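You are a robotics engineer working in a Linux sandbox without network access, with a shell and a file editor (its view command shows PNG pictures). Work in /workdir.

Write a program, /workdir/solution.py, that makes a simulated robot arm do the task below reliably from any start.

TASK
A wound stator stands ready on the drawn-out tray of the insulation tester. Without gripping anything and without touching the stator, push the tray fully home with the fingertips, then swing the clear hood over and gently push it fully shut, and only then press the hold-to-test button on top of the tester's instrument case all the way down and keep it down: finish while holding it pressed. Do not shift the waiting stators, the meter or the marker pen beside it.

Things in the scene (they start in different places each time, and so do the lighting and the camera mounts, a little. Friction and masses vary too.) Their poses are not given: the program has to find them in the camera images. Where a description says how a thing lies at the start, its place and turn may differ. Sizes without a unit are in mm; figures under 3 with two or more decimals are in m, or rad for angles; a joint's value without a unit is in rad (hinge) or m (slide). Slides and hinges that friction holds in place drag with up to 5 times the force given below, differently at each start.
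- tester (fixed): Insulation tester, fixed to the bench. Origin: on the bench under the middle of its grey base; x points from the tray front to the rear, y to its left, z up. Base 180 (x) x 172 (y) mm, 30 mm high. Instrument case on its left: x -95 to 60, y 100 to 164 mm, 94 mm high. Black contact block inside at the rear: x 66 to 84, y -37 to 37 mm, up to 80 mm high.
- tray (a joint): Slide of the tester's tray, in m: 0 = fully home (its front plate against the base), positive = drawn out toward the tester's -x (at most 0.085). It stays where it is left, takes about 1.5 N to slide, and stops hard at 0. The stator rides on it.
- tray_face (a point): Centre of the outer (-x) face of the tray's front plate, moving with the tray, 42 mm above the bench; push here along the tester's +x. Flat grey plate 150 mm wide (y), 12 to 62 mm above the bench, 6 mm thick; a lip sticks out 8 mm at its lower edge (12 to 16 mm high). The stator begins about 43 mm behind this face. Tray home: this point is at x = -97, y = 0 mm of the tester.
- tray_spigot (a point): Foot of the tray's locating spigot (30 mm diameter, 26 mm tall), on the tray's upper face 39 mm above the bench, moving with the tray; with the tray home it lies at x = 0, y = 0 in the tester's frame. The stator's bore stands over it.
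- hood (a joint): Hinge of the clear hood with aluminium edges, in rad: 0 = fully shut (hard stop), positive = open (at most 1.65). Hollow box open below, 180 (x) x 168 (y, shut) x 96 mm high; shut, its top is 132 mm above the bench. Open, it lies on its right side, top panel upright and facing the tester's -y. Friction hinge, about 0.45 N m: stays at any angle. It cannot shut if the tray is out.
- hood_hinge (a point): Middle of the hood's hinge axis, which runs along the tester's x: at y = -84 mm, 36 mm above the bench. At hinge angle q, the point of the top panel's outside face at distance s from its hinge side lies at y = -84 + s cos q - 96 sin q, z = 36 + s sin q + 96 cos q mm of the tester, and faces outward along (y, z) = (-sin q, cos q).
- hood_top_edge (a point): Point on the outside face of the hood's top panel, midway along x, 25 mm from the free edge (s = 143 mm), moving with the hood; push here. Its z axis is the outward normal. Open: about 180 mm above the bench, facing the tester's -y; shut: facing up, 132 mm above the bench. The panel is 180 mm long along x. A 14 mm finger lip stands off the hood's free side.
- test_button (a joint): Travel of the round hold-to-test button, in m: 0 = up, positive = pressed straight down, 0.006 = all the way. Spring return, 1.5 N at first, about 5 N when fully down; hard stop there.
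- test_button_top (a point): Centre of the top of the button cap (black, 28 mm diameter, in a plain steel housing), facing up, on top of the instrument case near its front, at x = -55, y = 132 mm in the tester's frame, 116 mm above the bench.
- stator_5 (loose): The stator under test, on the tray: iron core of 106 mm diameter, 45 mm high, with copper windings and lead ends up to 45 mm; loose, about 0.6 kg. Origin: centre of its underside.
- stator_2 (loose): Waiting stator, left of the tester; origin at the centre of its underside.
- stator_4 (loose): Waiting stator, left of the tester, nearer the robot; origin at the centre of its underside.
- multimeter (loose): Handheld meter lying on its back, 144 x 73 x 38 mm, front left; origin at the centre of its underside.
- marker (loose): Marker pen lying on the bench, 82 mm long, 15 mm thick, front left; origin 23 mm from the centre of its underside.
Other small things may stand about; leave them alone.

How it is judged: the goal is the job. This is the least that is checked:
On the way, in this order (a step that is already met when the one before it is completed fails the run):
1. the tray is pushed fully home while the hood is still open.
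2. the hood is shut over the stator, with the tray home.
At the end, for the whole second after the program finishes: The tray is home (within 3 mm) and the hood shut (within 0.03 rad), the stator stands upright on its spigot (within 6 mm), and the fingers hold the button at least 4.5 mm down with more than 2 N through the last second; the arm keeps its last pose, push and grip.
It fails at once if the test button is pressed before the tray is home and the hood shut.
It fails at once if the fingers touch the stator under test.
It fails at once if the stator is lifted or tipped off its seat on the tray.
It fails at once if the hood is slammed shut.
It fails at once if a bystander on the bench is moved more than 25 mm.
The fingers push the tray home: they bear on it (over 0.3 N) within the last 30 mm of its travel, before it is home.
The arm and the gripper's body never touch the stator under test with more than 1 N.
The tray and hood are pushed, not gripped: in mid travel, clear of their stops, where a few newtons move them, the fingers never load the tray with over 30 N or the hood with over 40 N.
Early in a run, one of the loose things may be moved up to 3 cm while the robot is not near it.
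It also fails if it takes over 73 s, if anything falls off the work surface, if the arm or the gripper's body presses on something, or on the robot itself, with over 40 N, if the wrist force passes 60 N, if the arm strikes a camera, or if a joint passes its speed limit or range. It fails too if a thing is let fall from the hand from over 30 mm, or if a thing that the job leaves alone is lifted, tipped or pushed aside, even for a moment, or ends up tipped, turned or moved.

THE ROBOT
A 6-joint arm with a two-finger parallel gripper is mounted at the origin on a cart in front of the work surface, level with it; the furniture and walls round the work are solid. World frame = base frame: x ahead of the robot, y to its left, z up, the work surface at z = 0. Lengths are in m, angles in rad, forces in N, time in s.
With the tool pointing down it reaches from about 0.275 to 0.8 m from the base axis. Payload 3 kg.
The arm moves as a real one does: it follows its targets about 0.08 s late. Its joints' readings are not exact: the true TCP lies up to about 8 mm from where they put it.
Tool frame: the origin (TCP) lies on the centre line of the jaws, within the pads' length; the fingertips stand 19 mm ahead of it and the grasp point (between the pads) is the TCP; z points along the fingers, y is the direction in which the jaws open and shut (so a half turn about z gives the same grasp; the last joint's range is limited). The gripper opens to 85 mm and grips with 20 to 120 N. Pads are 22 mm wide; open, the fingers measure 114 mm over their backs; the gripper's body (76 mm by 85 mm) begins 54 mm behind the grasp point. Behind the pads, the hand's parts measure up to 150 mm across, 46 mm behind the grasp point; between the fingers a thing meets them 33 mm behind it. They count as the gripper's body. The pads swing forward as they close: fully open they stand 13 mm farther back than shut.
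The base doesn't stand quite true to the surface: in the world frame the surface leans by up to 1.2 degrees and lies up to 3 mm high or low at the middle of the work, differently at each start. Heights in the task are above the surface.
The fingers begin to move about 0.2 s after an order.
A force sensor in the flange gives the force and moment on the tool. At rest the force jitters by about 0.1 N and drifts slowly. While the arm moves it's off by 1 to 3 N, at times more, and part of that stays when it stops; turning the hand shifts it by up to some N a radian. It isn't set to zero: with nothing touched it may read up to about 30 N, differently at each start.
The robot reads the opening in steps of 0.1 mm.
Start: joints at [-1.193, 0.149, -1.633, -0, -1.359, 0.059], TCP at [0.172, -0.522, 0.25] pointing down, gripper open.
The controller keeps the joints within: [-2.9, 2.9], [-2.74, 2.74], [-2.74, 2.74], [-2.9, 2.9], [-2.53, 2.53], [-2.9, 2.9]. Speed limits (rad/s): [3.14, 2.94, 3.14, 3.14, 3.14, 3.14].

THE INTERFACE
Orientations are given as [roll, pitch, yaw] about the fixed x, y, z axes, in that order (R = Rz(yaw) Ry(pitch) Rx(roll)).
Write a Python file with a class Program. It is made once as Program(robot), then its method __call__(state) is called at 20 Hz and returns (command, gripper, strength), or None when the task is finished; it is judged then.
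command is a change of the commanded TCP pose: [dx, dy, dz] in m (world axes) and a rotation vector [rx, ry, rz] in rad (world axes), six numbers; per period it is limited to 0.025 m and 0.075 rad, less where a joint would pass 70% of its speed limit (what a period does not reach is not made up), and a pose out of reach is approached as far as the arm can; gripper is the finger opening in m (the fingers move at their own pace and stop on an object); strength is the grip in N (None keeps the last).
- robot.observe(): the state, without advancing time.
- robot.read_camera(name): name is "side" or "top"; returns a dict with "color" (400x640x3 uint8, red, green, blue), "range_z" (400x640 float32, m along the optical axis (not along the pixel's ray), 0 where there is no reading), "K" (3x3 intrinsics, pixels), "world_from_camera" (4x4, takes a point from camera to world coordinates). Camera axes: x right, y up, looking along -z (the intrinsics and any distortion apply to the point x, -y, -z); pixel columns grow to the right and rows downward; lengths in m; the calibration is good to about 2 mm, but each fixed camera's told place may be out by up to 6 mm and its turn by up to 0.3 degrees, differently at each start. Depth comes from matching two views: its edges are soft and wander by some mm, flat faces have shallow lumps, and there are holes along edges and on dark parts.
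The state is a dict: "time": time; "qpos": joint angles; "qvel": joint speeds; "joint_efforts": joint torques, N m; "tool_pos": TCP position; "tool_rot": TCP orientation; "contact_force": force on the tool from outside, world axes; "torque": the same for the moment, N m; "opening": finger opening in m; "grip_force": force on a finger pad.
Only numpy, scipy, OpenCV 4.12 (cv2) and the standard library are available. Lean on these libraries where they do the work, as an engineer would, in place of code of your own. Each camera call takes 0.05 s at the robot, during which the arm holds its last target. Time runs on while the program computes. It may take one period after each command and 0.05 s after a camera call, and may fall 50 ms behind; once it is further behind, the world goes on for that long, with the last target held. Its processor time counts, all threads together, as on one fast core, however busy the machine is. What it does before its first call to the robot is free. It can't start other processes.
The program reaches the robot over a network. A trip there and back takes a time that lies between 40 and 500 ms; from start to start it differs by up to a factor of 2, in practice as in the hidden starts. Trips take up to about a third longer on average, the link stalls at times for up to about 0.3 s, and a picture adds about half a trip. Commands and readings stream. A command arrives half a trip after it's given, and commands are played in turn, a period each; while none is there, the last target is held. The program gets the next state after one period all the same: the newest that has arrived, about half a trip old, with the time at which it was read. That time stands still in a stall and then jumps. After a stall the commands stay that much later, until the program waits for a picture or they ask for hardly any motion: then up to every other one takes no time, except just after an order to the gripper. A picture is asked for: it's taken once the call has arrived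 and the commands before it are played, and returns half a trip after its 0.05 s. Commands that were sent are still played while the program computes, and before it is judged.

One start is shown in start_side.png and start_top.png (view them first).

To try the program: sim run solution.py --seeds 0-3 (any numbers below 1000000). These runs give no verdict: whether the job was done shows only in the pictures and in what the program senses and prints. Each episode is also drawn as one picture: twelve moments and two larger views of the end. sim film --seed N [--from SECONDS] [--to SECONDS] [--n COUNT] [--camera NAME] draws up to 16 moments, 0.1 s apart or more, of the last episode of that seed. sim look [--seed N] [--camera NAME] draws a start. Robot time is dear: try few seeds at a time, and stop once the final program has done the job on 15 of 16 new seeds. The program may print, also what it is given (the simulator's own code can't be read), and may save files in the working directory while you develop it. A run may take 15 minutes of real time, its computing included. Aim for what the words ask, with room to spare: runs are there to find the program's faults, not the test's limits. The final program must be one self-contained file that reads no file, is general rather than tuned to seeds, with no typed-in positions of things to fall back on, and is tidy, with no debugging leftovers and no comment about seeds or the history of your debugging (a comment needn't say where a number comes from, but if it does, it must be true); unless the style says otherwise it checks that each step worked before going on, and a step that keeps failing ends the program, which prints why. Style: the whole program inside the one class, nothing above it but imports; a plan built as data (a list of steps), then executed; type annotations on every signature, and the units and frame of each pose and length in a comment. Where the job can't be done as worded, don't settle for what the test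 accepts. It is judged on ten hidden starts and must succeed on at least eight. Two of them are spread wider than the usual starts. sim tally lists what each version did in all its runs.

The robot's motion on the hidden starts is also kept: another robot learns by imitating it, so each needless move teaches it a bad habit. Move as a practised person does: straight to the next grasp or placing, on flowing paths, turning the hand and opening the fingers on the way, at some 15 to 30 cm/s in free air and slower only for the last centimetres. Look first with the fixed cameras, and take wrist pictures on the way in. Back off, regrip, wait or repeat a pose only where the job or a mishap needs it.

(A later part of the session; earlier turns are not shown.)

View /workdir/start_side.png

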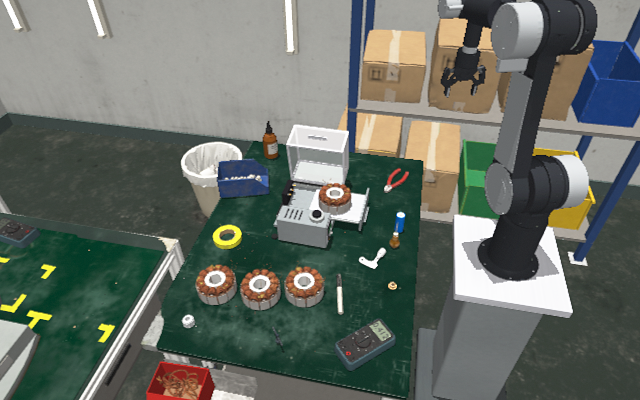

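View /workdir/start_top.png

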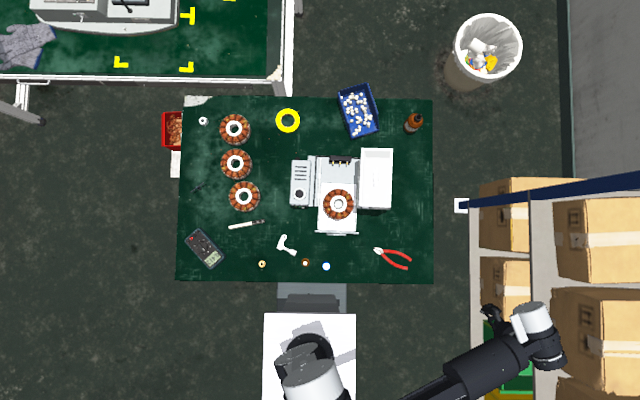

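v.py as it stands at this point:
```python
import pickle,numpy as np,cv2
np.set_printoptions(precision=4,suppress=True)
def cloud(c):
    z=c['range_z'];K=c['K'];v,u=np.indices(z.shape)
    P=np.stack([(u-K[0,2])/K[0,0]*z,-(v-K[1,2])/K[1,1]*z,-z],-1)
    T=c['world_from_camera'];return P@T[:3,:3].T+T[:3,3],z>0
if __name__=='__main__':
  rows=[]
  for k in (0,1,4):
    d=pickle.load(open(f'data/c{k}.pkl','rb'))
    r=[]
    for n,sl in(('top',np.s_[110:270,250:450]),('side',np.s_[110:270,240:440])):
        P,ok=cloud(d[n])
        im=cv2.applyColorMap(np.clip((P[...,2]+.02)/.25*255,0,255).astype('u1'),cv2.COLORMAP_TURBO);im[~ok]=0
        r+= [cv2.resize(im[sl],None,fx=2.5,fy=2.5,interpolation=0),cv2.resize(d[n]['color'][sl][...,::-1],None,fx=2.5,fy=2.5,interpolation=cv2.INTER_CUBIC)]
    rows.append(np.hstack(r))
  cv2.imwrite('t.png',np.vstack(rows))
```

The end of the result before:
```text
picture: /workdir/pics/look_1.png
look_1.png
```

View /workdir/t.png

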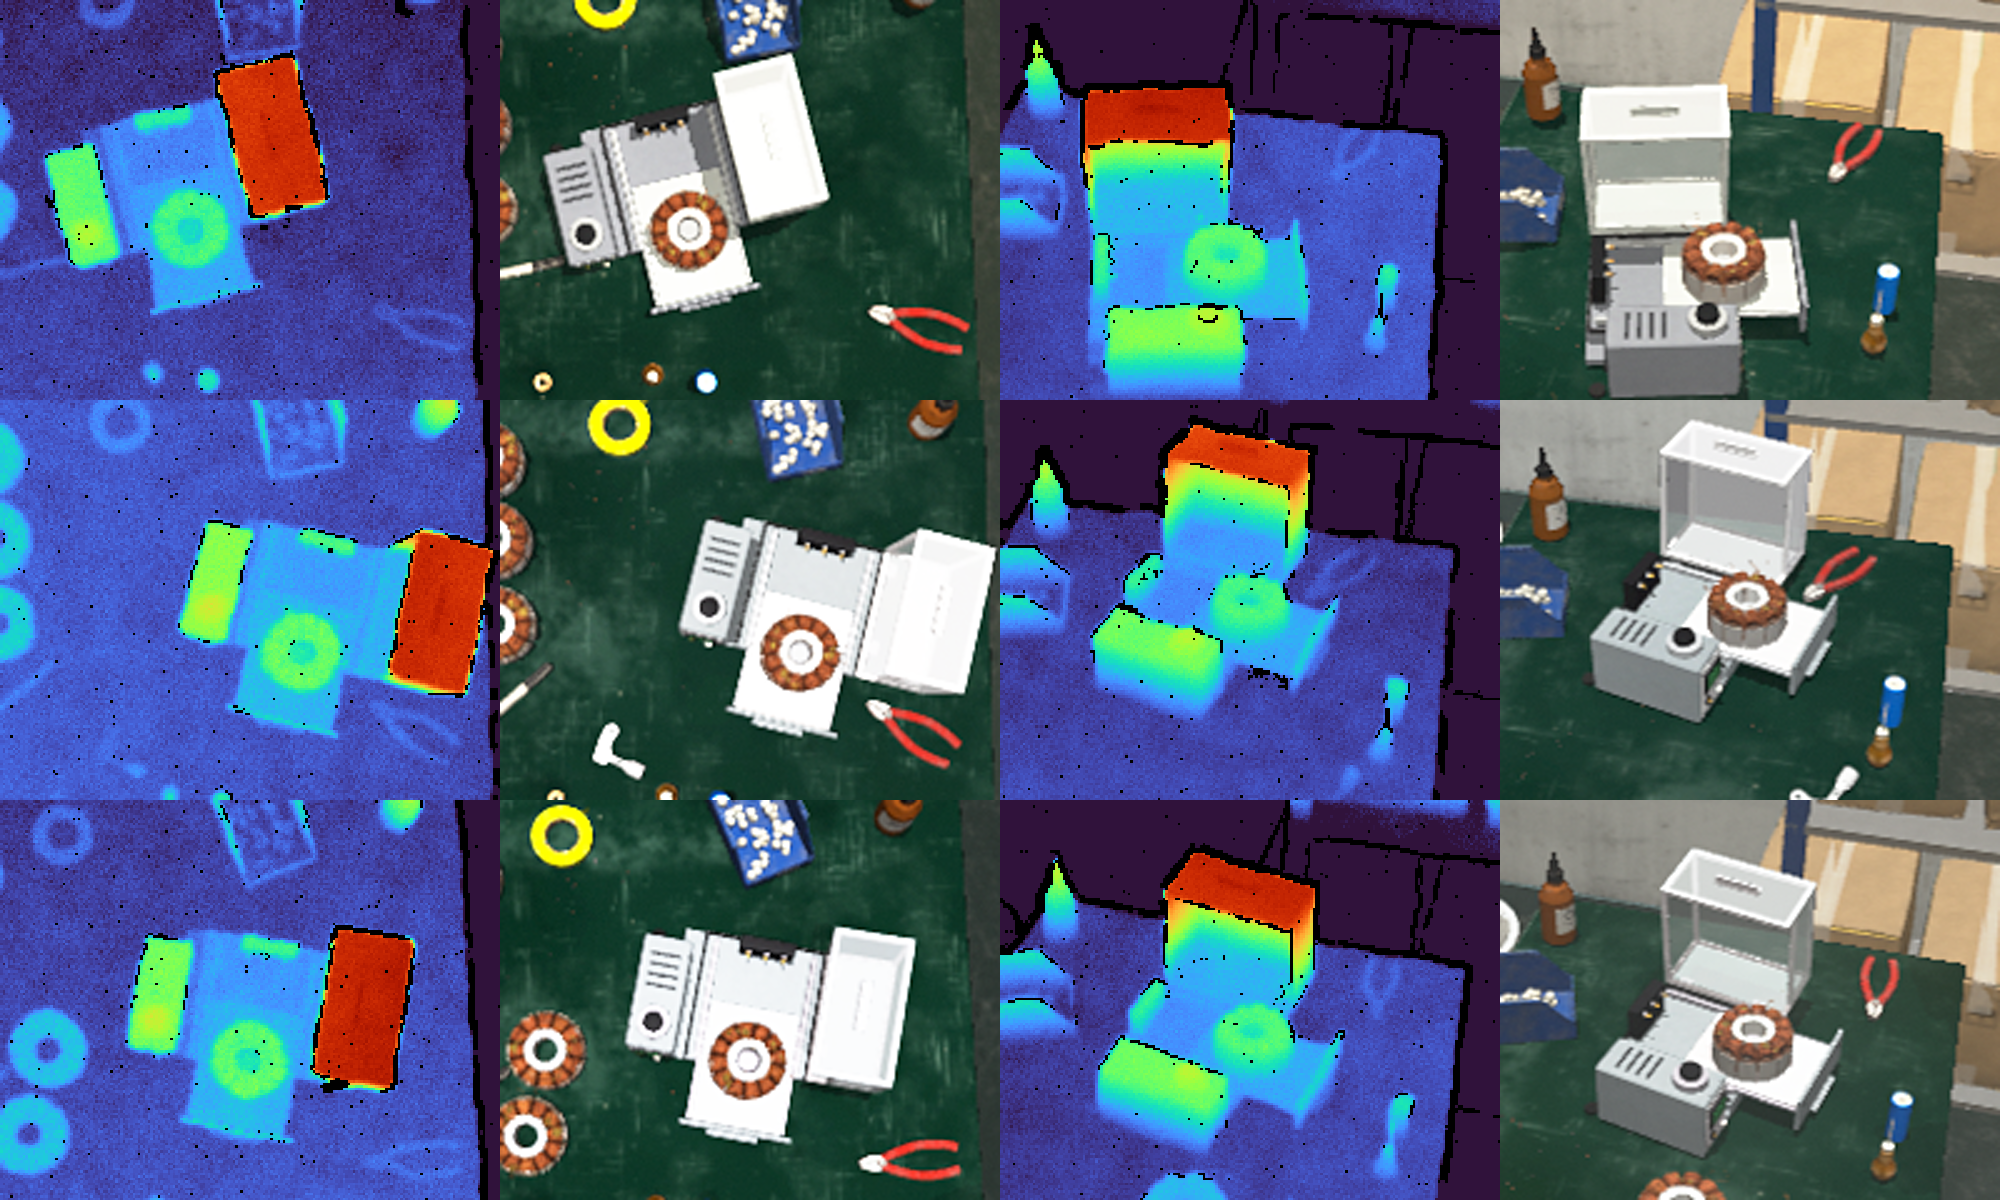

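```bash
cd /workdir; cat > per.py <<'E'
import pickle,numpy as np,cv2,time
from scipy.optimize import least_squares
from scipy.spatial.transform import Rotation as Rot
from v import cloud
def level(c):
    P,ok=cloud(c);P=P[ok].astype(float);C=c['color'][ok]
    m=(P[:,0]>.2)&(P[:,0]<1)&(abs(P[:,1])<.55)&(P[:,2]>-.04)&(P[:,2]<.3);P=P[m];C=C[m]
    S=P[::5];A=np.c_[S[:,:2],np.ones(len(S))];co=np.array([0,0,np.median(S[:,2])])
    for tol in(.02,.01,.006,.004,.004):
        k=abs(A@co-S[:,2])<tol;co=np.linalg.lstsq(A[k],S[k,2],rcond=None)[0]
    n=np.array([-co[0],-co[1],1]);n/=np.linalg.norm(n)
    R=Rot.align_vectors([n],[[0,0,1]])[0].as_matrix();o=np.array([0,0,co[2]])
    return (P-o)@R,C,R,o,co
def box(P,lo,hi):
    lo=np.array(lo)*1e-3;hi=np.array(hi)*1e-3
    d=np.maximum(lo-P,P-hi);return np.linalg.norm(np.maximum(d,0),axis=1)+np.minimum(d.max(1),0)
def ring(P,r0,r1,z0,z1):
    Q=np.c_[np.hypot(P[:,0],P[:,1]),np.zeros(len(P)),P[:,2]];return box(Q,(r0,-99,z0),(r1,99,z1))
def tolocal(P,p):
    c,s=np.cos(p[2]),np.sin(p[2]);return (P-[p[0],p[1],0])@np.array([[c,-s,0],[s,c,0],[0,0,1]])
def sdf(P,p):
    L=tolocal(P,p);T=L+[p[3],0,0];c,s=np.cos(p[4]),np.sin(p[4])
    H=(L-[0,-.084,.036])@np.array([[1,0,0],[0,c,-s],[0,s,c]])
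    return np.min([box(L,(-90,-86,0),(90,86,30)),box(L,(-95,100,0),(60,164,94)),box(L,(66,-37,0),(84,37,80)),
      ring(L-[-.055,.132,0],-14,14,90,116),box(T,(-97,-75,12),(-91,75,62)),box(T,(-91,-65,33),(60,65,39)),ring(T,20,53,39,84),
      abs(box(H,(-88.5,1.5,0),(88.5,166.5,94.5)))-.0015],0)
def coarse(P):
    g=.005;n=(160,220)
    ij=((P[:,:2]-[.2,-.55])/g).astype(int);k=(ij>=0).all(1)&(ij<n).all(1)
    Hm=np.zeros(n,'f4');np.maximum.at(Hm,tuple(ij[k].T),P[k,2]);Hm=cv2.morphologyEx(Hm,cv2.MORPH_CLOSE,np.ones((3,3)))
    Hm=cv2.copyMakeBorder(Hm,45,45,45,45,cv2.BORDER_CONSTANT)
    G=(np.indices((91,91)).reshape(2,-1).T-45)*g;G=np.c_[G,0*G[:,0]];best=(-9,)
    for yaw in np.arange(-1,1.01,.05):
        L=tolocal(G,(0,0,yaw))*1e3;t=np.zeros(len(L),'f4')
        for x0,x1,y0,y1,h in((-90,90,-86,86,30),(-175,0,-70,70,39),(-95,60,100,164,94),(-120,-30,-45,45,80),(-90,90,-180,-84,204)):
            t[(L[:,0]>x0)&(L[:,0]<x1)&(L[:,1]>y0)&(L[:,1]<y1)]=h*1e-3
        r=cv2.matchTemplate(np.sqrt(Hm),np.sqrt(t).reshape(91,91),cv2.TM_CCOEFF_NORMED);_,v,_,(j,i)=cv2.minMaxLoc(r)
        if v>best[0]:best=(v,.2+(i+.5)*g,-.55+(j+.5)*g,yaw)
    return best
def fit(P,p):
    for tol in(.02,.008):
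        Q=P[P[:,2]>.015];Q=Q[abs(sdf(Q,p))<tol];Q=Q[::max(1,len(Q)//2500)]
        r=least_squares(lambda p:sdf(Q,p),p,loss='soft_l1',f_scale=.002,x_scale=[1,1,8,1,8],max_nfev=15,xtol=1e-4);p=r.x
    return p,np.median(abs(r.fun)),len(Q)
if __name__=='__main__':
  acc={'top':[],'side':[]}
  for k in range(8):
    d=pickle.load(open(f'data/c{k}.pkl','rb'));t0=time.time()
    for n in('top','top2','side'):
        P,C,R,o,co=level(d[n])
        if n=='top':b=coarse(P);print(np.array(b),time.time()-t0)
        p,e,m=fit(P,np.array([*b[1:],.075,1.57]));print(k,n,p,R@[p[0],p[1],0]+o,co,round(e,4),m)
        if n in acc: acc[n].append(np.c_[tolocal(P,p),C,np.full(len(P),p[3])])
    print(time.time()-t0)
  pickle.dump(acc,open('acc.pkl','wb'))
E
OMP_NUM_THREADS=1 python3 per.py
cat > v2.py <<'E'
import pickle,numpy as np,cv2
acc=pickle.load(open('acc.pkl','rb'));rows=[]
for n in acc:
    A=np.vstack(acc[n]);A=A[(abs(A[:,0])<.21)&(abs(A[:,1])<.21)&(A[:,2]>.008)];r=[]
    for (a,b) in((1,0),(1,2),(0,2)):
        im=np.zeros((640,640,3),'u1')
        for g in range(-200,201,50):
            cv2.line(im,(int(320+g*1.5),0),(int(320+g*1.5),640),(60,0,0));cv2.line(im,(0,int(320+g*1.5)),(640,int(320+g*1.5)),(60,0,0))
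        B=A[np.argsort(A[:,2])]
        u=(320+B[:,a]*1500).astype(int);v=np.clip(((320 if b==0 else 470)-B[:,b]*1500).astype(int),0,639)
        im[v,u]=B[:,5:2:-1];r.append(im)
    rows.append(np.hstack(r))
    rr=np.hypot(A[:,0]+.055,A[:,1]-.132)
    print(n,[ (i,round(1e3*np.median(A[(rr>i*1e-3)&(rr<i*1e-3+.003)&(A[:,2]>.085),2]),1),int(np.median(A[(rr>i*1e-3)&(rr<i*1e-3+.003)&(A[:,2]>.085),3]))) for i in range(0,33,3)])
    for A in acc[n]:
        k=(np.hypot(A[:,0]+.055,A[:,1]-.132)<.022)&(A[:,3]<70)&(A[:,2]>.1);print(A[k,:3].mean(0).round(4),k.sum())
cv2.imwrite('t.png',np.vstack(rows))
E
python3 v2.py
```

View /workdir/t.png

```text
[ 0.8992  0.5925 -0.0025  0.25  ] 0.26610231399536133
0 top [ 0.598  -0.0091  0.2226  0.0786  1.4588] [ 0.5979 -0.0091 -0.0074] [-0.0185  0.003   0.0037] 0.0018 3224
0 top2 [ 0.5985 -0.0092  0.2186  0.0793  1.4631] [ 0.5984 -0.0092 -0.0074] [-0.0186  0.0023  0.0037] 0.0018 3214
0 side [ 0.5962 -0.0171  0.224   0.0775  1.4623] [ 0.5962 -0.0171 -0.0004] [-0.0177 -0.003   0.0101] 0.0014 3697
1.5991201400756836
[ 0.8851  0.5975 -0.1875 -0.25  ] 0.15118741989135742
1 top [ 0.6004 -0.177  -0.2468  0.0774  1.6157] [ 0.6004 -0.177   0.0023] [-0.0015  0.0113  0.0052] 0.0016 3506
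1 top2 [ 0.6014 -0.178  -0.2512  0.0794  1.6038] [ 0.6014 -0.178   0.0023] [-0.0014  0.0109  0.0051] 0.0017 3544
1 side [ 0.5921 -0.1693 -0.2546  0.0793  1.5885] [ 0.5921 -0.1692 -0.0053] [-0.0054  0.0134  0.0002] 0.0014 3253
1.563323736190796
[0.8846 0.6325 0.0275 0.05  ] 0.14369869232177734
2 top [0.6348 0.0157 0.0461 0.0775 1.4688] [ 0.6347  0.0157 -0.0002] [ 0.0177  0.0014 -0.0115] 0.0018 3083
2 top2 [0.6349 0.0158 0.0521 0.0779 1.4717] [ 0.6348  0.0158 -0.0003] [ 0.0176  0.0015 -0.0115] 0.0017 3115
2 side [0.6329 0.0181 0.0334 0.0797 1.4597] [0.6328 0.0181 0.0007] [ 0.0206  0.     -0.0124] 0.0014 2634
1.2953295707702637
[ 0.9159  0.6425  0.0025 -0.2   ] 0.16292715072631836
3 top [ 0.642   0.003  -0.2078  0.0785  1.5469] [0.642  0.003  0.0035] [0.0052 0.0158 0.0002] 0.0017 3165
3 top2 [ 0.6418  0.0026 -0.2116  0.0784  1.5389] [0.6418 0.0025 0.0036] [ 0.0059  0.0153 -0.0002] 0.0018 3164
3 side [ 0.6416  0.0111 -0.2039  0.0811  1.5299] [ 0.6416  0.011  -0.0041] [ 0.0066  0.0182 -0.0085] 0.0014 2685
1.2391672134399414
[ 0.9036  0.5925 -0.1125 -0.2   ] 0.17150330543518066
4 top [ 0.5933 -0.1247 -0.2199  0.079   1.4685] [ 0.5932 -0.1247 -0.0003] [-0.0147 -0.0039  0.008 ] 0.0017 3271
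4 top2 [ 0.5929 -0.1251 -0.2157  0.078   1.4661] [ 0.5928 -0.1251 -0.0002] [-0.015  -0.0035  0.0083] 0.0016 3270
4 side [ 0.5971 -0.1268 -0.2167  0.0788  1.444 ] [ 0.5971 -0.1268 -0.0039] [-0.0144 -0.0013  0.0045] 0.0015 3340
1.412846326828003
[ 0.9206  0.6075 -0.0575 -0.05  ] 0.14207243919372559
5 top [ 0.6101 -0.0627 -0.0682  0.0796  1.5173] [ 0.6101 -0.0627  0.0013] [-0.0135  0.0002  0.0096] 0.0018 3193
5 top2 [ 0.6094 -0.063  -0.0663  0.0799  1.5165] [ 0.6093 -0.063   0.0012] [-0.0131  0.0006  0.0092] 0.0017 3181
5 side [ 0.6082 -0.0584 -0.0701  0.0818  1.5136] [ 0.6082 -0.0583 -0.0021] [-0.0109  0.003   0.0046] 0.0015 3627
1.2572085857391357
[ 0.8912  0.6125 -0.0875 -0.1   ] 0.14460515975952148
6 top [ 0.6146 -0.0953 -0.11    0.0772  1.4557] [ 0.6146 -0.0952 -0.006 ] [-0.0022  0.0169 -0.003 ] 0.0018 3135
6 top2 [ 0.6144 -0.0956 -0.1118  0.0769  1.4689] [ 0.6144 -0.0956 -0.0061] [-0.0022  0.0168 -0.0031] 0.0017 3086
6 side [ 0.6146 -0.0956 -0.114   0.0805  1.4455] [ 0.6146 -0.0956 -0.0052] [-0.0004  0.0186 -0.0032] 0.0014 3535
1.4154117107391357
[ 0.8803  0.6575  0.0225 -0.1   ] 0.15509366989135742
7 top [ 0.6617  0.0282 -0.1434  0.0782  1.5815] [ 0.6616  0.0282 -0.0002] [ 0.0144  0.0176 -0.0103] 0.0019 3384
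7 top2 [ 0.6621  0.0289 -0.1398  0.0784  1.5857] [0.662  0.0288 0.    ] [ 0.0146  0.0172 -0.0101] 0.0019 3367
7 side [ 0.6584  0.0328 -0.1479  0.0798  1.5689] [0.6583 0.0327 0.0021] [ 0.0092  0.0157 -0.0045] 0.0013 2871
1.507270336151123
top [(0, np.float64(116.5), 81), (3, np.float64(116.3), 72), (6, np.float64(116.3), 70), (9, np.float64(114.3), 86), (12, np.float64(110.9), 201), (15, np.float64(107.6), 254), (18, np.float64(103.6), 253), (21, np.float64(99.7), 234), (24, np.float64(95.8), 231), (27, np.float64(94.6), 234), (30, np.float64(93.6), 234)]
[-0.0577  0.1345  0.1128] 42
[-0.0567  0.1343  0.1164] 40
[-0.0591  0.1336  0.1158] 7
[-0.0569  0.1279  0.117 ] 26
[-0.0592  0.1329  0.1169] 40
[-0.066   0.1359  0.1105] 7
[-0.0551  0.1385  0.1155] 7
[-0.06    0.1349  0.1131] 18
side [(0, np.float64(114.7), 47), (3, np.float64(115.4), 49), (6, np.float64(114.6), 47), (9, np.float64(113.1), 46), (12, np.float64(109.2), 95), (15, np.float64(107.0), 227), (18, np.float64(102.6), 205), (21, np.float64(98.9), 169), (24, np.float64(95.5), 193), (27, np.float64(94.4), 197), (30, np.float64(93.4), 192)]
[-0.0522  0.1324  0.1107] 34
[-0.0566  0.1344  0.1126] 41
[-0.0552  0.1336  0.1129] 50
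[-0.0541  0.1349  0.1131] 56
[-0.0559  0.1359  0.1134] 44
[-0.0574  0.1354  0.1157] 47
[-0.0569  0.1323  0.1123] 43
[-0.0576  0.134   0.1144] 61
```

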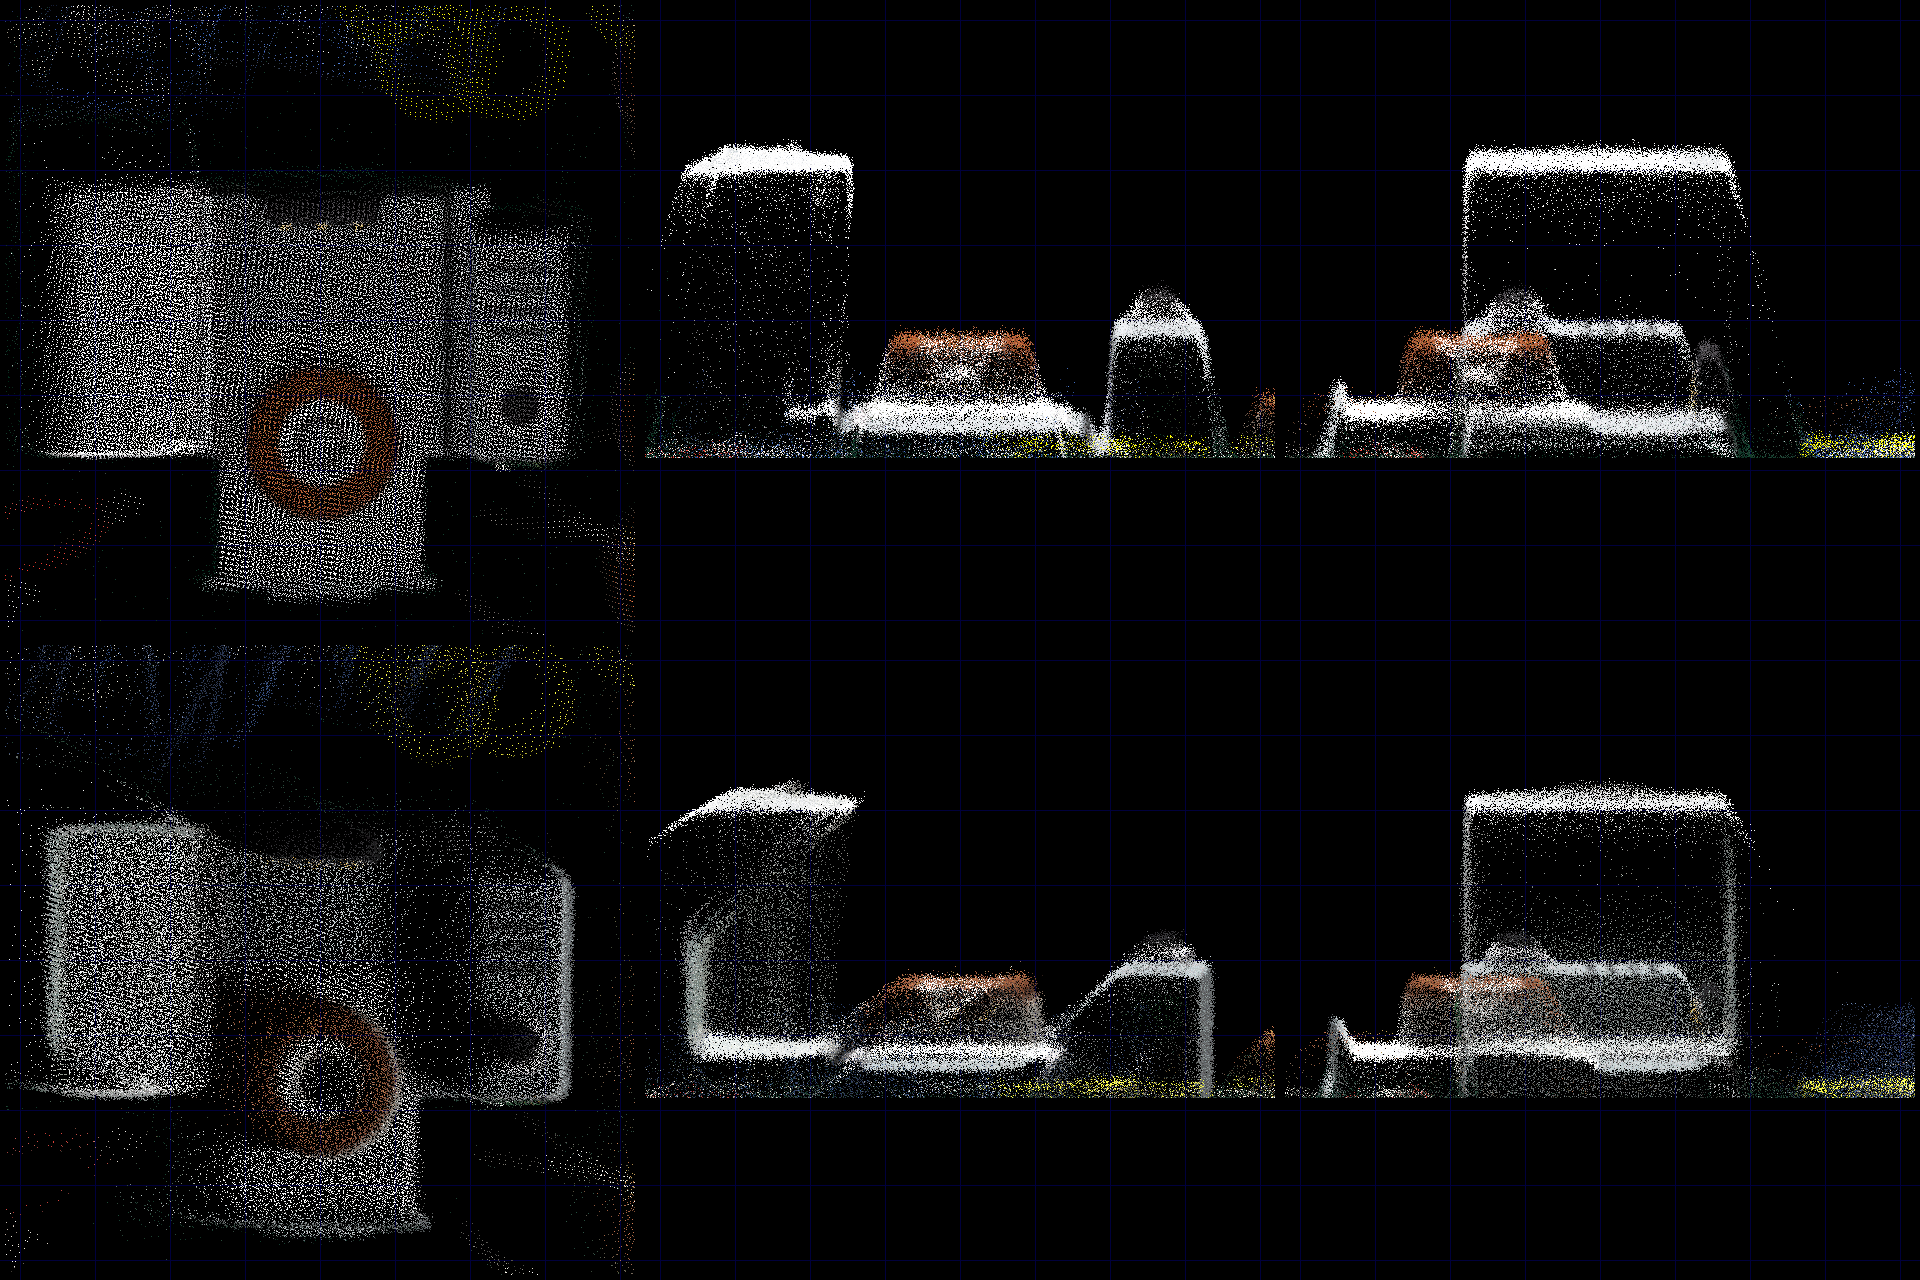

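```bash
cd /workdir; cat > solution.py <<'E'
from collections.abc import Generator
from typing import Any

import cv2
import numpy as np
from scipy.interpolate import BPoly
from scipy.optimize import least_squares
from scipy.spatial.transform import Rotation, Slerp


class Program:
    """Push the tester's tray home, swing its hood shut, then hold its test button down.

    Units are m, rad, N and s throughout. Frames:
      world:  the robot's base frame.
      bench:  the world frame levelled onto the bench as one camera sees it.
      tester: on the bench under the middle of the base; x to the rear, y left, z up.
      tool:   at the TCP; z along the fingers, y across the jaws.
    A "layout" is [x, y (m), yaw (rad) of the tester in a bench frame, tray (m), hood (rad)].
    A "path" is (TCP positions, tool rotations, speed caps in m/s), in the tester frame.
    """

    Motion = Generator[np.ndarray, None, Any]  # yields one pose change (m, rad; world) a period
    Path = tuple[np.ndarray, Rotation, np.ndarray]

    class Failure(Exception):
        """The job cannot go on; the message says why."""

    PERIOD = 0.05  # s
    GRIP = 40.0  # N, holds the shut fingers together as one pusher

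    # The tester (m, tester frame, tray home and hood shut).
    FACE_X = -0.097
    HINGE = np.array([0.0, -0.084, 0.036])
    HOOD_DEPTH = 0.096  # hinge to the top panel's outside face
    BUTTON = np.array([-0.055, 0.132, 0.116])
    BUTTON_TRAVEL = 0.006

    # The shut fingertips (m, tool frame): their middle, and the offset from it to a pad edge.
    TIP = np.array([0.0, 0.0, 0.019])
    EDGE = np.array([0.011, 0.0, 0.0])

    FREE_SPEED = 0.28  # m/s
    PUSH_SPEED = 0.08  # m/s
    FEEL_SPEED = 0.008  # m/s
    TURN_SPEED = 1.0  # rad/s
    ACCELERATION = 0.6  # m/s^2
    DOUBT = 0.015  # m, how far a stop may lie from where the cameras and joints put it
    LEAD = 0.003  # m, most that the target may run ahead of the reported TCP near a stop
    FORCE_LIMIT = 38.0  # N
    ATTEMPTS = 3

    def __init__(self, robot: Any) -> None:
        self.robot = robot
        self.state: dict[str, Any] = {}
        self.job = self.run()

    def __call__(self, state: dict[str, Any]) -> tuple[np.ndarray, float, float] | None:
        self.state = state
        try:
            return next(self.job), 0.0, self.GRIP
        except StopIteration:
            print("Done: tray home, hood shut, button held down.")
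        except self.Failure as why:
            print(f"Stopped: {why}")
        return None

    # ------------------------------------------------------------------ plan

    def run(self) -> Motion:
        """Look, build the plan, then carry it out step by step."""
        tray, hood = self.locate_tester()
        # The commanded TCP pose (m, tester frame).
        self.position = self.reported_position()
        self.rotation = self.turn.inv() * Rotation.from_euler("xyz", self.state["tool_rot"])
        self.zero = self.force()
        for step in self.plan(tray, hood):
            yield from self.carry_out(step)

    def plan(self, tray: float, hood: float) -> list[dict[str, Any]]:
        """The three pushes, for a tray `tray` m out and a hood `hood` rad open."""
        down = Rotation.from_euler("x", np.pi)
        across = Rotation.from_euler("z", -np.pi / 2) * down

        lean = Rotation.from_euler("y", -0.3) * down
        home = np.array([self.FACE_X, 0.0, 0.042]) - lean.apply(self.TIP + self.EDGE)
        ahead = np.array([1.0, 0.0, 0.0])
        tray_stroke = self.line(home - (tray + self.DOUBT) * ahead, home - self.DOUBT * ahead, lean)
        tray_feel = self.line(home - self.DOUBT * ahead, home + self.DOUBT * ahead, lean)

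        near = self.DOUBT / 0.143
        hood_stroke = self.hood_arc(hood + 1.5 * near, near, across)
        hood_feel = self.hood_arc(near, -near, across)

        up = np.array([0.0, 0.0, 1.0])
        cap = self.BUTTON - across.apply(self.TIP)
        button_stroke = self.line(cap + 0.012 * up, cap + 0.005 * up, across, 0.03)
        button_feel = self.line(cap + 0.005 * up, cap - 0.018 * up, across)

        return [
            {"name": "push the tray home", "leave": [], "arrive": [(-0.07, -0.10, 0.17), (-0.035, 0.0, 0.02)],
             "stroke": tray_stroke, "feel": tray_feel, "direction": ahead, "rise": 6.0,
             "check": self.tray_fault},
            {"name": "shut the hood", "leave": [(-0.08, 0.0, 0.04), (-0.11, -0.20, 0.20)],
             "arrive": [(-0.09, -0.10, 0.06), (0.0, -0.05, -0.01)],
             "stroke": hood_stroke, "feel": hood_feel, "direction": -up, "rise": 7.0,
             "check": self.hood_fault},
            {"name": "hold the button down", "leave": [(0.0, 0.0, 0.035)], "arrive": [(0.0, 0.0, 0.04)],
             "stroke": button_stroke, "feel": button_feel, "direction": -up, "rise": 9.0,
             "check": self.button_fault},
        ]

    def line(self, start: np.ndarray, end: np.ndarray, rotation: Rotation,
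             speed: float = PUSH_SPEED) -> Path:
        """A straight TCP path (m, tester frame) at one orientation."""
        count = 60
        return np.linspace(start, end, count), Rotation.concatenate([rotation] * count), np.full(count, speed)

    def hood_arc(self, start: float, end: float, upright: Rotation) -> Path:
        """The path that keeps a fingertip edge on the hood's top panel between two angles (rad)."""
        q = np.linspace(start, end, 120)
        s = 0.146 - 0.014 * q
        contact = self.HINGE + np.c_[np.full_like(q, -0.03),
                                     s * np.cos(q) - self.HOOD_DEPTH * np.sin(q),
                                     s * np.sin(q) + self.HOOD_DEPTH * np.cos(q)]
        rotations = Rotation.from_rotvec(np.outer(0.05 + 0.35 * q, [1.0, 0.0, 0.0])) * upright
        speeds = np.interp(q, [0.1, 0.5, start - 0.35, start - 0.2], [0.04, 0.13, 0.13, 0.06])
        return contact - rotations.apply(self.TIP - self.EDGE), rotations, speeds

    def transit(self, step: dict[str, Any]) -> Path:
        """A Bezier curve from the commanded pose to the start of the step's stroke."""
        end, turned = step["stroke"][0][0], step["stroke"][1][0]
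        controls = np.array([self.position, *(self.position + np.array(o) for o in step["leave"]),
                             *(end + np.array(o) for o in step["arrive"]), end])
        u = np.linspace(0.0, 1.0, 200, endpoint=False)
        points = BPoly(controls[:, None], [0.0, 1.0])(u)
        share = np.clip((u - 0.1) / 0.8, 0.0, 1.0)
        rotations = Slerp([0.0, 1.0], Rotation.concatenate([self.rotation, turned]))(share**2 * (3 - 2 * share))
        return points, rotations, np.full(len(u), self.FREE_SPEED)

    # ---------------------------------------------------------------- motion

    def carry_out(self, step: dict[str, Any]) -> Motion:
        """Flow into the stroke, feel for the stop, and check the outcome."""
        legs = (self.transit(step), step["stroke"])
        path = (np.vstack([leg[0] for leg in legs]), Rotation.concatenate([leg[1] for leg in legs]),
                np.concatenate([leg[2] for leg in legs]))
        loads = []
        for position, rotation in zip(*self.timed(path)):
            yield self.command(position, rotation)
            loads.append(-self.force() @ step["direction"])
            if np.linalg.norm(self.force() - self.zero) > self.FORCE_LIMIT:
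                raise self.Failure(f"met an obstacle on the way to {step['name']}")
        drag = float(np.median(loads[-5:]))
        points, rotations, _ = step["feel"]
        along = self.distances(points)
        slerp = Slerp(along, rotations)
        done = 0.0
        for attempt in range(self.ATTEMPTS):
            while -self.force() @ step["direction"] < drag + step["rise"] + 3.0 * attempt:
                if (self.position - self.reported_position()) @ step["direction"] < self.LEAD:
                    done += self.FEEL_SPEED * self.PERIOD
                if done > along[-1]:
                    raise self.Failure(f"could not {step['name']}: no stop where it should be")
                yield self.command(np.array([np.interp(done, along, axis) for axis in points.T]), slerp(done))
            fault = step["check"]()
            print(step["name"], self.state["time"], done, drag, fault)
            if not fault:
                return
        raise self.Failure(f"could not {step['name']}: {fault}")

    def timed(self, path: Path) -> tuple[np.ndarray, Rotation]:
        """Sample a path once a period: from rest, within the limits, ending at feeling speed."""
        points, rotations, caps = path
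        along = self.distances(points)
        gaps = np.diff(along)
        heading = np.diff(points, axis=0) / gaps[:, None]
        bend = np.r_[0.0, np.linalg.norm(np.diff(heading, axis=0), axis=1) / gaps[1:], 0.0]
        twist = np.r_[0.0, (rotations[1:] * rotations[:-1].inv()).magnitude() / gaps]
        speed = np.min([caps, np.sqrt(1.5 * self.ACCELERATION / (bend + 1e-9)),
                        self.TURN_SPEED / (twist + 1e-9)], axis=0).clip(min=self.FEEL_SPEED)
        speed[0], speed[-1] = 0.0, self.FEEL_SPEED
        reach = 2 * self.ACCELERATION * np.abs(along[:, None] - along)
        speed = np.sqrt(np.min(speed**2 + reach, axis=1))
        times = np.r_[0.0, np.cumsum(2 * gaps / (speed[1:] + speed[:-1]))]
        ticks = np.linspace(0.0, times[-1], int(times[-1] / self.PERIOD) + 2)[1:]
        return (np.column_stack([np.interp(ticks, times, axis) for axis in points.T]),
                Slerp(times, rotations)(ticks))

    @staticmethod
    def distances(points: np.ndarray) -> np.ndarray:
        """Distance (m) along a polyline at each of its points."""
        return np.r_[0.0, np.cumsum(np.linalg.norm(np.diff(points, axis=0), axis=1))]

    def command(self, position: np.ndarray, rotation: Rotation) -> np.ndarray:
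        """The pose change (m, rad; world axes) that moves the target to a tester-frame pose."""
        change = self.turn.apply([position - self.position, (rotation * self.rotation.inv()).as_rotvec()])
        self.position, self.rotation = position, rotation
        return change.ravel()

    def reported_position(self) -> np.ndarray:
        """The TCP as the joints report it (m, tester frame)."""
        return self.turn.inv().apply(self.state["tool_pos"] - self.origin)

    def force(self) -> np.ndarray:
        """The flange sensor's reading, offset included (N, tester axes)."""
        return self.turn.inv().apply(self.state["contact_force"])

    # ---------------------------------------------------------------- checks

    def tray_fault(self) -> str:
        self.robot.read_camera("side")
        return ""

    def hood_fault(self) -> str:
        self.robot.read_camera("side")
        return ""

    def button_fault(self) -> str:
        return ""

    # ------------------------------------------------------------ perception

    def locate_tester(self) -> tuple[float, float]:
        """Set the tester's world pose from both cameras; return the tray (m) and hood (rad)."""
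        clouds = {name: self.cloud(name) for name in ("top", "side")}
        self.views = {}
        origins, turns, joints = [], [], []
        layout = None
        for name, cloud in clouds.items():
            level, offset = self.bench_plane(cloud)
            points = level.inv().apply(cloud - offset)
            layout = self.fit(points, self.search(points) if layout is None else layout)
            self.views[name] = (level, offset, layout)
            origins.append(level.apply([*layout[:2], 0.0]) + offset)
            turns.append(level * Rotation.from_euler("z", layout[2]))
            joints.append(layout[3:])
        self.origin = np.mean(origins, axis=0)  # m, world frame
        self.turn = Rotation.concatenate(turns).mean()  # world from tester
        tray, hood = np.mean(joints, axis=0)
        print(origins, joints, layout)
        return float(tray), float(hood)

    def cloud(self, name: str) -> np.ndarray:
        """Take a picture; return its points on and above the bench (m, world frame)."""
        picture = self.robot.read_camera(name)
        depth, k, pose = picture["range_z"], picture["K"], picture["world_from_camera"]
        rows, columns = np.nonzero(depth)
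        rays = np.c_[(columns - k[0, 2]) / k[0, 0], (k[1, 2] - rows) / k[1, 1], -np.ones(len(rows))]
        points = (rays * depth[rows, columns, None]) @ pose[:3, :3].T + pose[:3, 3]
        return points[np.all((points > (0.2, -0.55, -0.04)) & (points < (1.0, 0.55, 0.3)), axis=1)]

    @staticmethod
    def bench_plane(cloud: np.ndarray) -> tuple[Rotation, np.ndarray]:
        """The bench frame's rotation and origin (m) in the world frame."""
        sample = cloud[::5]
        terms = np.c_[sample[:, :2], np.ones(len(sample))]
        plane = np.array([0.0, 0.0, np.median(sample[:, 2])])
        for band in (0.02, 0.01, 0.006, 0.004, 0.004):  # m
            flat = np.abs(terms @ plane - sample[:, 2]) < band
            plane = np.linalg.lstsq(terms[flat], sample[flat, 2], rcond=None)[0]
        level = Rotation.align_vectors([[-plane[0], -plane[1], 1.0]], [[0.0, 0.0, 1.0]])[0]
        return level, np.array([0.0, 0.0, plane[2]])

    def search(self, points: np.ndarray) -> np.ndarray:
        """A rough layout, from matching the tester's height map to points (m, bench frame)."""
        cell, half = 0.006, 38  # m; cells from the template's middle to its edge
        corner = points[:, :2].min(axis=0)  # m
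        cells = ((points[:, :2] - corner) / cell).astype(int)
        heights = np.zeros(cells.max(axis=0) + 1, np.float32)
        np.maximum.at(heights, tuple(cells.T), points[:, 2].astype(np.float32))
        heights = cv2.morphologyEx(heights, cv2.MORPH_CLOSE, np.ones((3, 3), np.uint8))
        heights = np.pad(np.sqrt(heights), half)
        template = np.zeros((2 * half + 1,) * 2, np.float32)
        x, y = (np.indices(template.shape) - half) * cell
        for x0, x1, y0, y1, height in (  # m, tester frame
                (-0.090, 0.090, -0.086, 0.086, 0.030),  # base
                (-0.175, 0.000, -0.070, 0.070, 0.039),  # tray, drawn out
                (-0.120, -0.030, -0.045, 0.045, 0.080),  # stator
                (-0.095, 0.060, 0.100, 0.164, 0.094),  # instrument case
                (-0.090, 0.090, -0.180, -0.084, 0.204)):  # hood, open
            template[(x > x0) & (x < x1) & (y > y0) & (y < y1)] = np.sqrt(height)
        matches = []
        for yaw in np.arange(-1.2, 1.21, 0.06):
            spin = cv2.getRotationMatrix2D((half, half), np.degrees(yaw), 1.0)
            scores = cv2.matchTemplate(heights, cv2.warpAffine(template, spin, template.shape),
                                       cv2.TM_CCOEFF_NORMED)
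            _, score, _, (column, row) = cv2.minMaxLoc(scores)
            matches.append((score, *(corner + cell * np.array([row + 0.5, column + 0.5])), yaw))
        score, *pose = max(matches)
        if score < 0.65:
            raise self.Failure("no tester with an open hood in the top camera's picture")
        return np.array([*pose, 0.075, np.pi / 2])

    def fit(self, points: np.ndarray, layout: np.ndarray) -> np.ndarray:
        """Refine a layout so that the tester's surfaces pass through points (m, bench frame)."""
        points = points[(points[:, 2] > 0.015) & (np.linalg.norm(points[:, :2] - layout[:2], axis=1) < 0.25)]
        for band, count in ((0.02, 700), (0.008, 2000)):  # m from the model; points used
            near = points[np.abs(self.gap(layout, points)) < band]
            layout = least_squares(self.gap, layout, args=(near[::max(1, len(near) // count)],),
                                   loss="soft_l1", f_scale=0.002, x_scale=[1, 1, 8, 1, 8],
                                   xtol=2e-4, max_nfev=15).x
        return layout

    def gap(self, layout: np.ndarray, points: np.ndarray) -> np.ndarray:
        """Signed distance (m) from points (m, bench frame) to the tester's surfaces."""
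        fixed = (points - [*layout[:2], 0.0]) @ Rotation.from_euler("z", layout[2]).as_matrix()
        tray = fixed + [layout[3], 0.0, 0.0]
        hood = (fixed - self.HINGE) @ Rotation.from_euler("x", layout[4]).as_matrix()
        stator = np.c_[np.hypot(tray[:, 0], tray[:, 1]), tray[:, 2]]  # radius, height
        return np.min([  # corners in m
            self.box_gap(fixed, (-0.090, -0.086, 0.0), (0.090, 0.086, 0.030)),  # base
            self.box_gap(fixed, (-0.095, 0.100, 0.0), (0.060, 0.164, 0.094)),  # instrument case
            self.box_gap(fixed, (0.066, -0.037, 0.0), (0.084, 0.037, 0.080)),  # contact block
            self.box_gap(tray, (-0.097, -0.075, 0.012), (-0.091, 0.075, 0.062)),  # front plate
            self.box_gap(tray, (-0.091, -0.065, 0.033), (0.060, 0.065, 0.039)),  # tray
            self.box_gap(stator, (0.020, 0.039), (0.053, 0.084)),
            np.abs(self.box_gap(hood, (-0.0885, 0.0015, 0.0), (0.0885, 0.1665, 0.0945))) - 0.0015,
        ], axis=0)

    @staticmethod
    def box_gap(points: np.ndarray, low: tuple[float, ...], high: tuple[float, ...]) -> np.ndarray:
        """Signed distance (m) from points to a box with the given corners (m, same frame)."""
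        beyond = np.array([np.maximum(a - axis, axis - b) for axis, a, b in zip(points.T, low, high)])
        return np.sqrt((np.maximum(beyond, 0.0) ** 2).sum(axis=0)) + np.minimum(beyond.max(axis=0), 0.0)
E
cat > logtail.py <<'E'


import pickle as _pk, os as _os, time as _tm
class _R:
    def __init__(s, r): s.r = r; s.pics = []
    def observe(s): return s.r.observe()
    def read_camera(s, n):
        p = s.r.read_camera(n); s.pics.append((n, p, s.r.observe())); return p
_P = Program
class Program(_P):
    def __init__(s, robot):
        super().__init__(_R(robot)); s.log = []
    def __call__(s, st):
        o = super().__call__(st)
        s.log.append((st, None if o is None else np.array(o[0]), s.position.copy() if hasattr(s, 'position') else None))
        if o is None:
            f = '/workdir/logs/%d.pkl' % (_tm.time() * 1000 % 1e8)
            _pk.dump(dict(log=s.log, pics=s.robot.pics, origin=s.origin, turn=s.turn.as_matrix()), open(f, 'wb')); print(f)
        return o
E
mkdir -p logs
cat > off.py <<'E'
import pickle,numpy as np,time,sys
from solution import *
np.set_printoptions(precision=4,suppress=True,linewidth=150)
class Fake:
    def __init__(s,d):s.d=d
    def read_camera(s,n):return s.d[n]
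def hand():
    P=[]
    for z,hx,hy in[(19,11,8),(0,11,10),(-19,14,25),(-33,20,55),(-46,20,75),(-65,20,70),(-54,38,43),(-90,38,43),(-130,45,45),(-200,50,50)]:
        for a in(-1,0,1):
            for b in(-1,0,1):P.append((a*hx,b*hy,z))
    return np.array(P)*1e-3
for k in range(8):
    d=pickle.load(open(f'data/c{k}.pkl','rb'));p=Program(Fake(d));p.state=d['st'];t=time.process_time()
    tray,hood=p.locate_tester();print('cpu',time.process_time()-t)
    p.position=p.reported_position();p.rotation=p.turn.inv()*Rotation.from_euler('xyz',p.state['tool_rot'])
    cl=p.turn.inv().apply(p.cloud('top')-p.origin);cl=cl[(cl[:,2]>.02)&(cl[:,0]<-.2)&(cl[:,2]<.15)]
    for st,lay in zip(p.plan(tray,hood),([0,0,0,tray,hood],[0,0,0,0,hood],[0,0,0,0,0])):
        P,R,_=p.transit(st);H=hand()
        g=np.array([p.gap(np.array(lay,float),R[i].apply(H)+P[i]) for i in range(0,200,10)])
        from scipy.spatial import cKDTree
        c=cKDTree(cl).query(np.vstack([R[i].apply(H)+P[i] for i in range(0,200,5)]))[0].min()
        print(st['name'],len(p.timed((P,R,_))[0])*.05,'clutter',round(c,3),(g.min(1)*1e3).astype(int), 'body',int(g[:,18:].min()*1e3))
        p.position=st['feel'][0][len(st['feel'][0])//2];p.rotation=st['feel'][1][len(st['feel'][0])//2]
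E
OMP_NUM_THREADS=1 python3 off.py
```

```text
[array([ 0.5975, -0.0086, -0.0074]), array([ 0.5963, -0.017 , -0.0004])] [array([0.0772, 1.4598]), array([0.0778, 1.462 ])] [ 0.5964 -0.017   0.2257  0.0778  1.462 ]
cpu 0.299768477
push the tray home 2.85 clutter 0.034 [434 381 334 291 255 223 194 174 159 144 120 101  85  70  57  46  37  31  25  20] body 35
shut the hood 2.7 clutter 0.093 [ 0 18 35 49 56 55 51 48 40 29 35 41 53 59 61 61 58 51 41 30] body 17
hold the button down 0.9 clutter 0.184 [-1  3  8 12 15 18 21 23 24 25 25 25 26 27 29 30 32 34 35 36] body 36
[array([ 0.6002, -0.1779,  0.0023]), array([ 0.5925, -0.1695, -0.0053])] [array([0.0775, 1.611 ]), array([0.0808, 1.5876])] [ 0.5925 -0.1695 -0.2551  0.0808  1.5876]
cpu 0.19175383099999999
push the tray home 2.4000000000000004 clutter 0.039 [287 249 216 187 161 145 137 131 127 121 102  87  75  63  53  43  36  30  25  20] body 35
shut the hood 2.7 clutter 0.106 [ 0 18 35 49 58 58 51 48 40 32 28 37 44 51 56 57 55 49 41 30] body 19
hold the button down 0.9 clutter 0.21 [-1  3  8 12 15 18 21 23 24 25 25 25 26 27 29 30 32 34 35 36] body 36
[array([ 0.6354,  0.015 , -0.0002]), array([0.6332, 0.018 , 0.0007])] [array([0.0781, 1.469 ]), array([0.0799, 1.4576])] [0.6333 0.018  0.0329 0.0799 1.4576]
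cpu 0.2952486999999999
push the tray home 2.9000000000000004 clutter 0.057 [461 399 342 292 250 215 182 161 150 141 118  98  83  69  56  45  37  31  25  20] body 35
shut the hood 2.7 clutter 0.124 [ 0 18 35 49 56 56 51 48 40 29 35 41 53 59 61 61 58 51 41 30] body 17
hold the button down 0.9 clutter 0.209 [-1  3  8 12 15 18 21 23 24 25 25 25 26 27 29 30 32 34 35 36] body 36
[array([0.6417, 0.0031, 0.0035]), array([ 0.6416,  0.0111, -0.0041])] [array([0.0783, 1.5465]), array([0.0807, 1.5292])] [ 0.6416  0.0111 -0.2022  0.0807  1.5292]
cpu 0.25831673700000013
push the tray home 2.95 clutter 0.056 [443 375 314 261 217 181 151 136 131 128 110  90  77  64  53  44  36  30  25  20] body 35
shut the hood 2.7 clutter 0.114 [ 0 18 35 49 58 58 51 48 40 31 31 38 48 55 58 59 56 50 41 30] body 18
hold the button down 0.9 clutter 0.172 [-1  3  8 12 15 18 21 23 24 25 25 25 26 27 29 30 32 34 35 36] body 36
[array([ 0.5934, -0.1249, -0.0003]), array([ 0.5975, -0.1269, -0.0039])] [array([0.0778, 1.4686]), array([0.0788, 1.4495])] [ 0.5975 -0.1269 -0.2185  0.0788  1.4495]
cpu 0.24853806
push the tray home 2.5500000000000003 clutter 0.04 [333 285 243 208 178 151 134 129 126 123 103  87  75  63  53  43  36  30  25  20] body 35
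shut the hood 2.7 clutter 0.103 [ 0 18 35 49 56 55 51 48 40 29 35 41 53 59 62 62 58 51 41 30] body 17
hold the button down 0.9 clutter 0.183 [-1  3  8 12 15 18 21 23 24 25 25 25 26 27 29 30 32 34 35 36] body 36
[array([ 0.61  , -0.0626,  0.0013]), array([ 0.6085, -0.0585, -0.0021])] [array([0.0798, 1.5179]), array([0.0821, 1.5122])] [ 0.6086 -0.0585 -0.0703  0.0821  1.5122]
cpu 0.2704989390000003
push the tray home 2.7 clutter 0.033 [384 331 285 245 212 181 159 148 140 132 110  92  78  66  54  44  36  31  25  20] body 35
shut the hood 2.7 clutter 0.098 [ 0 18 35 49 57 58 51 48 40 30 32 39 49 56 59 60 57 50 41 30] body 18
hold the button down 0.9 clutter 0.21 [-1  3  8 12 15 18 21 23 24 25 25 25 26 27 29 30 32 34 35 36] body 36
[array([ 0.6147, -0.0946, -0.006 ]), array([ 0.6148, -0.0956, -0.0052])] [array([0.077 , 1.4609]), array([0.0807, 1.4488])] [ 0.6148 -0.0956 -0.1139  0.0807  1.4488]
cpu 0.2923603789999998
push the tray home 2.6 clutter 0.046 [368 319 275 237 205 175 154 144 137 131 109  93  79  66  54  44  36  30  25  20] body 35
shut the hood 2.7 clutter 0.112 [ 0 18 35 49 56 55 51 48 40 29 35 41 54 59 62 62 58 51 41 30] body 17
hold the button down 0.9 clutter 0.219 [-1  3  8 12 15 18 21 23 24 25 25 25 26 27 29 30 32 34 35 36] body 36
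[array([ 0.6616,  0.0278, -0.0003]), array([0.6584, 0.0323, 0.0021])] [array([0.078 , 1.5829]), array([0.0801, 1.5674])] [ 0.6584  0.0324 -0.1487  0.0801  1.5674]
cpu 0.2732281780000001
push the tray home 3.0 clutter 0.073 [467 397 335 280 235 196 165 148 139 134 115  94  79  66  54  44  36  30  25  20] body 35
shut the hood 2.7 clutter 0.134 [ 0 18 35 49 58 58 50 48 40 31 29 37 46 53 57 58 56 50 41 30] body 19
hold the button down 0.9 clutter 0.176 [-1  3  8 12 15 18 21 23 24 25 25 25 26 27 29 30 32 34 35 36] body 36
```

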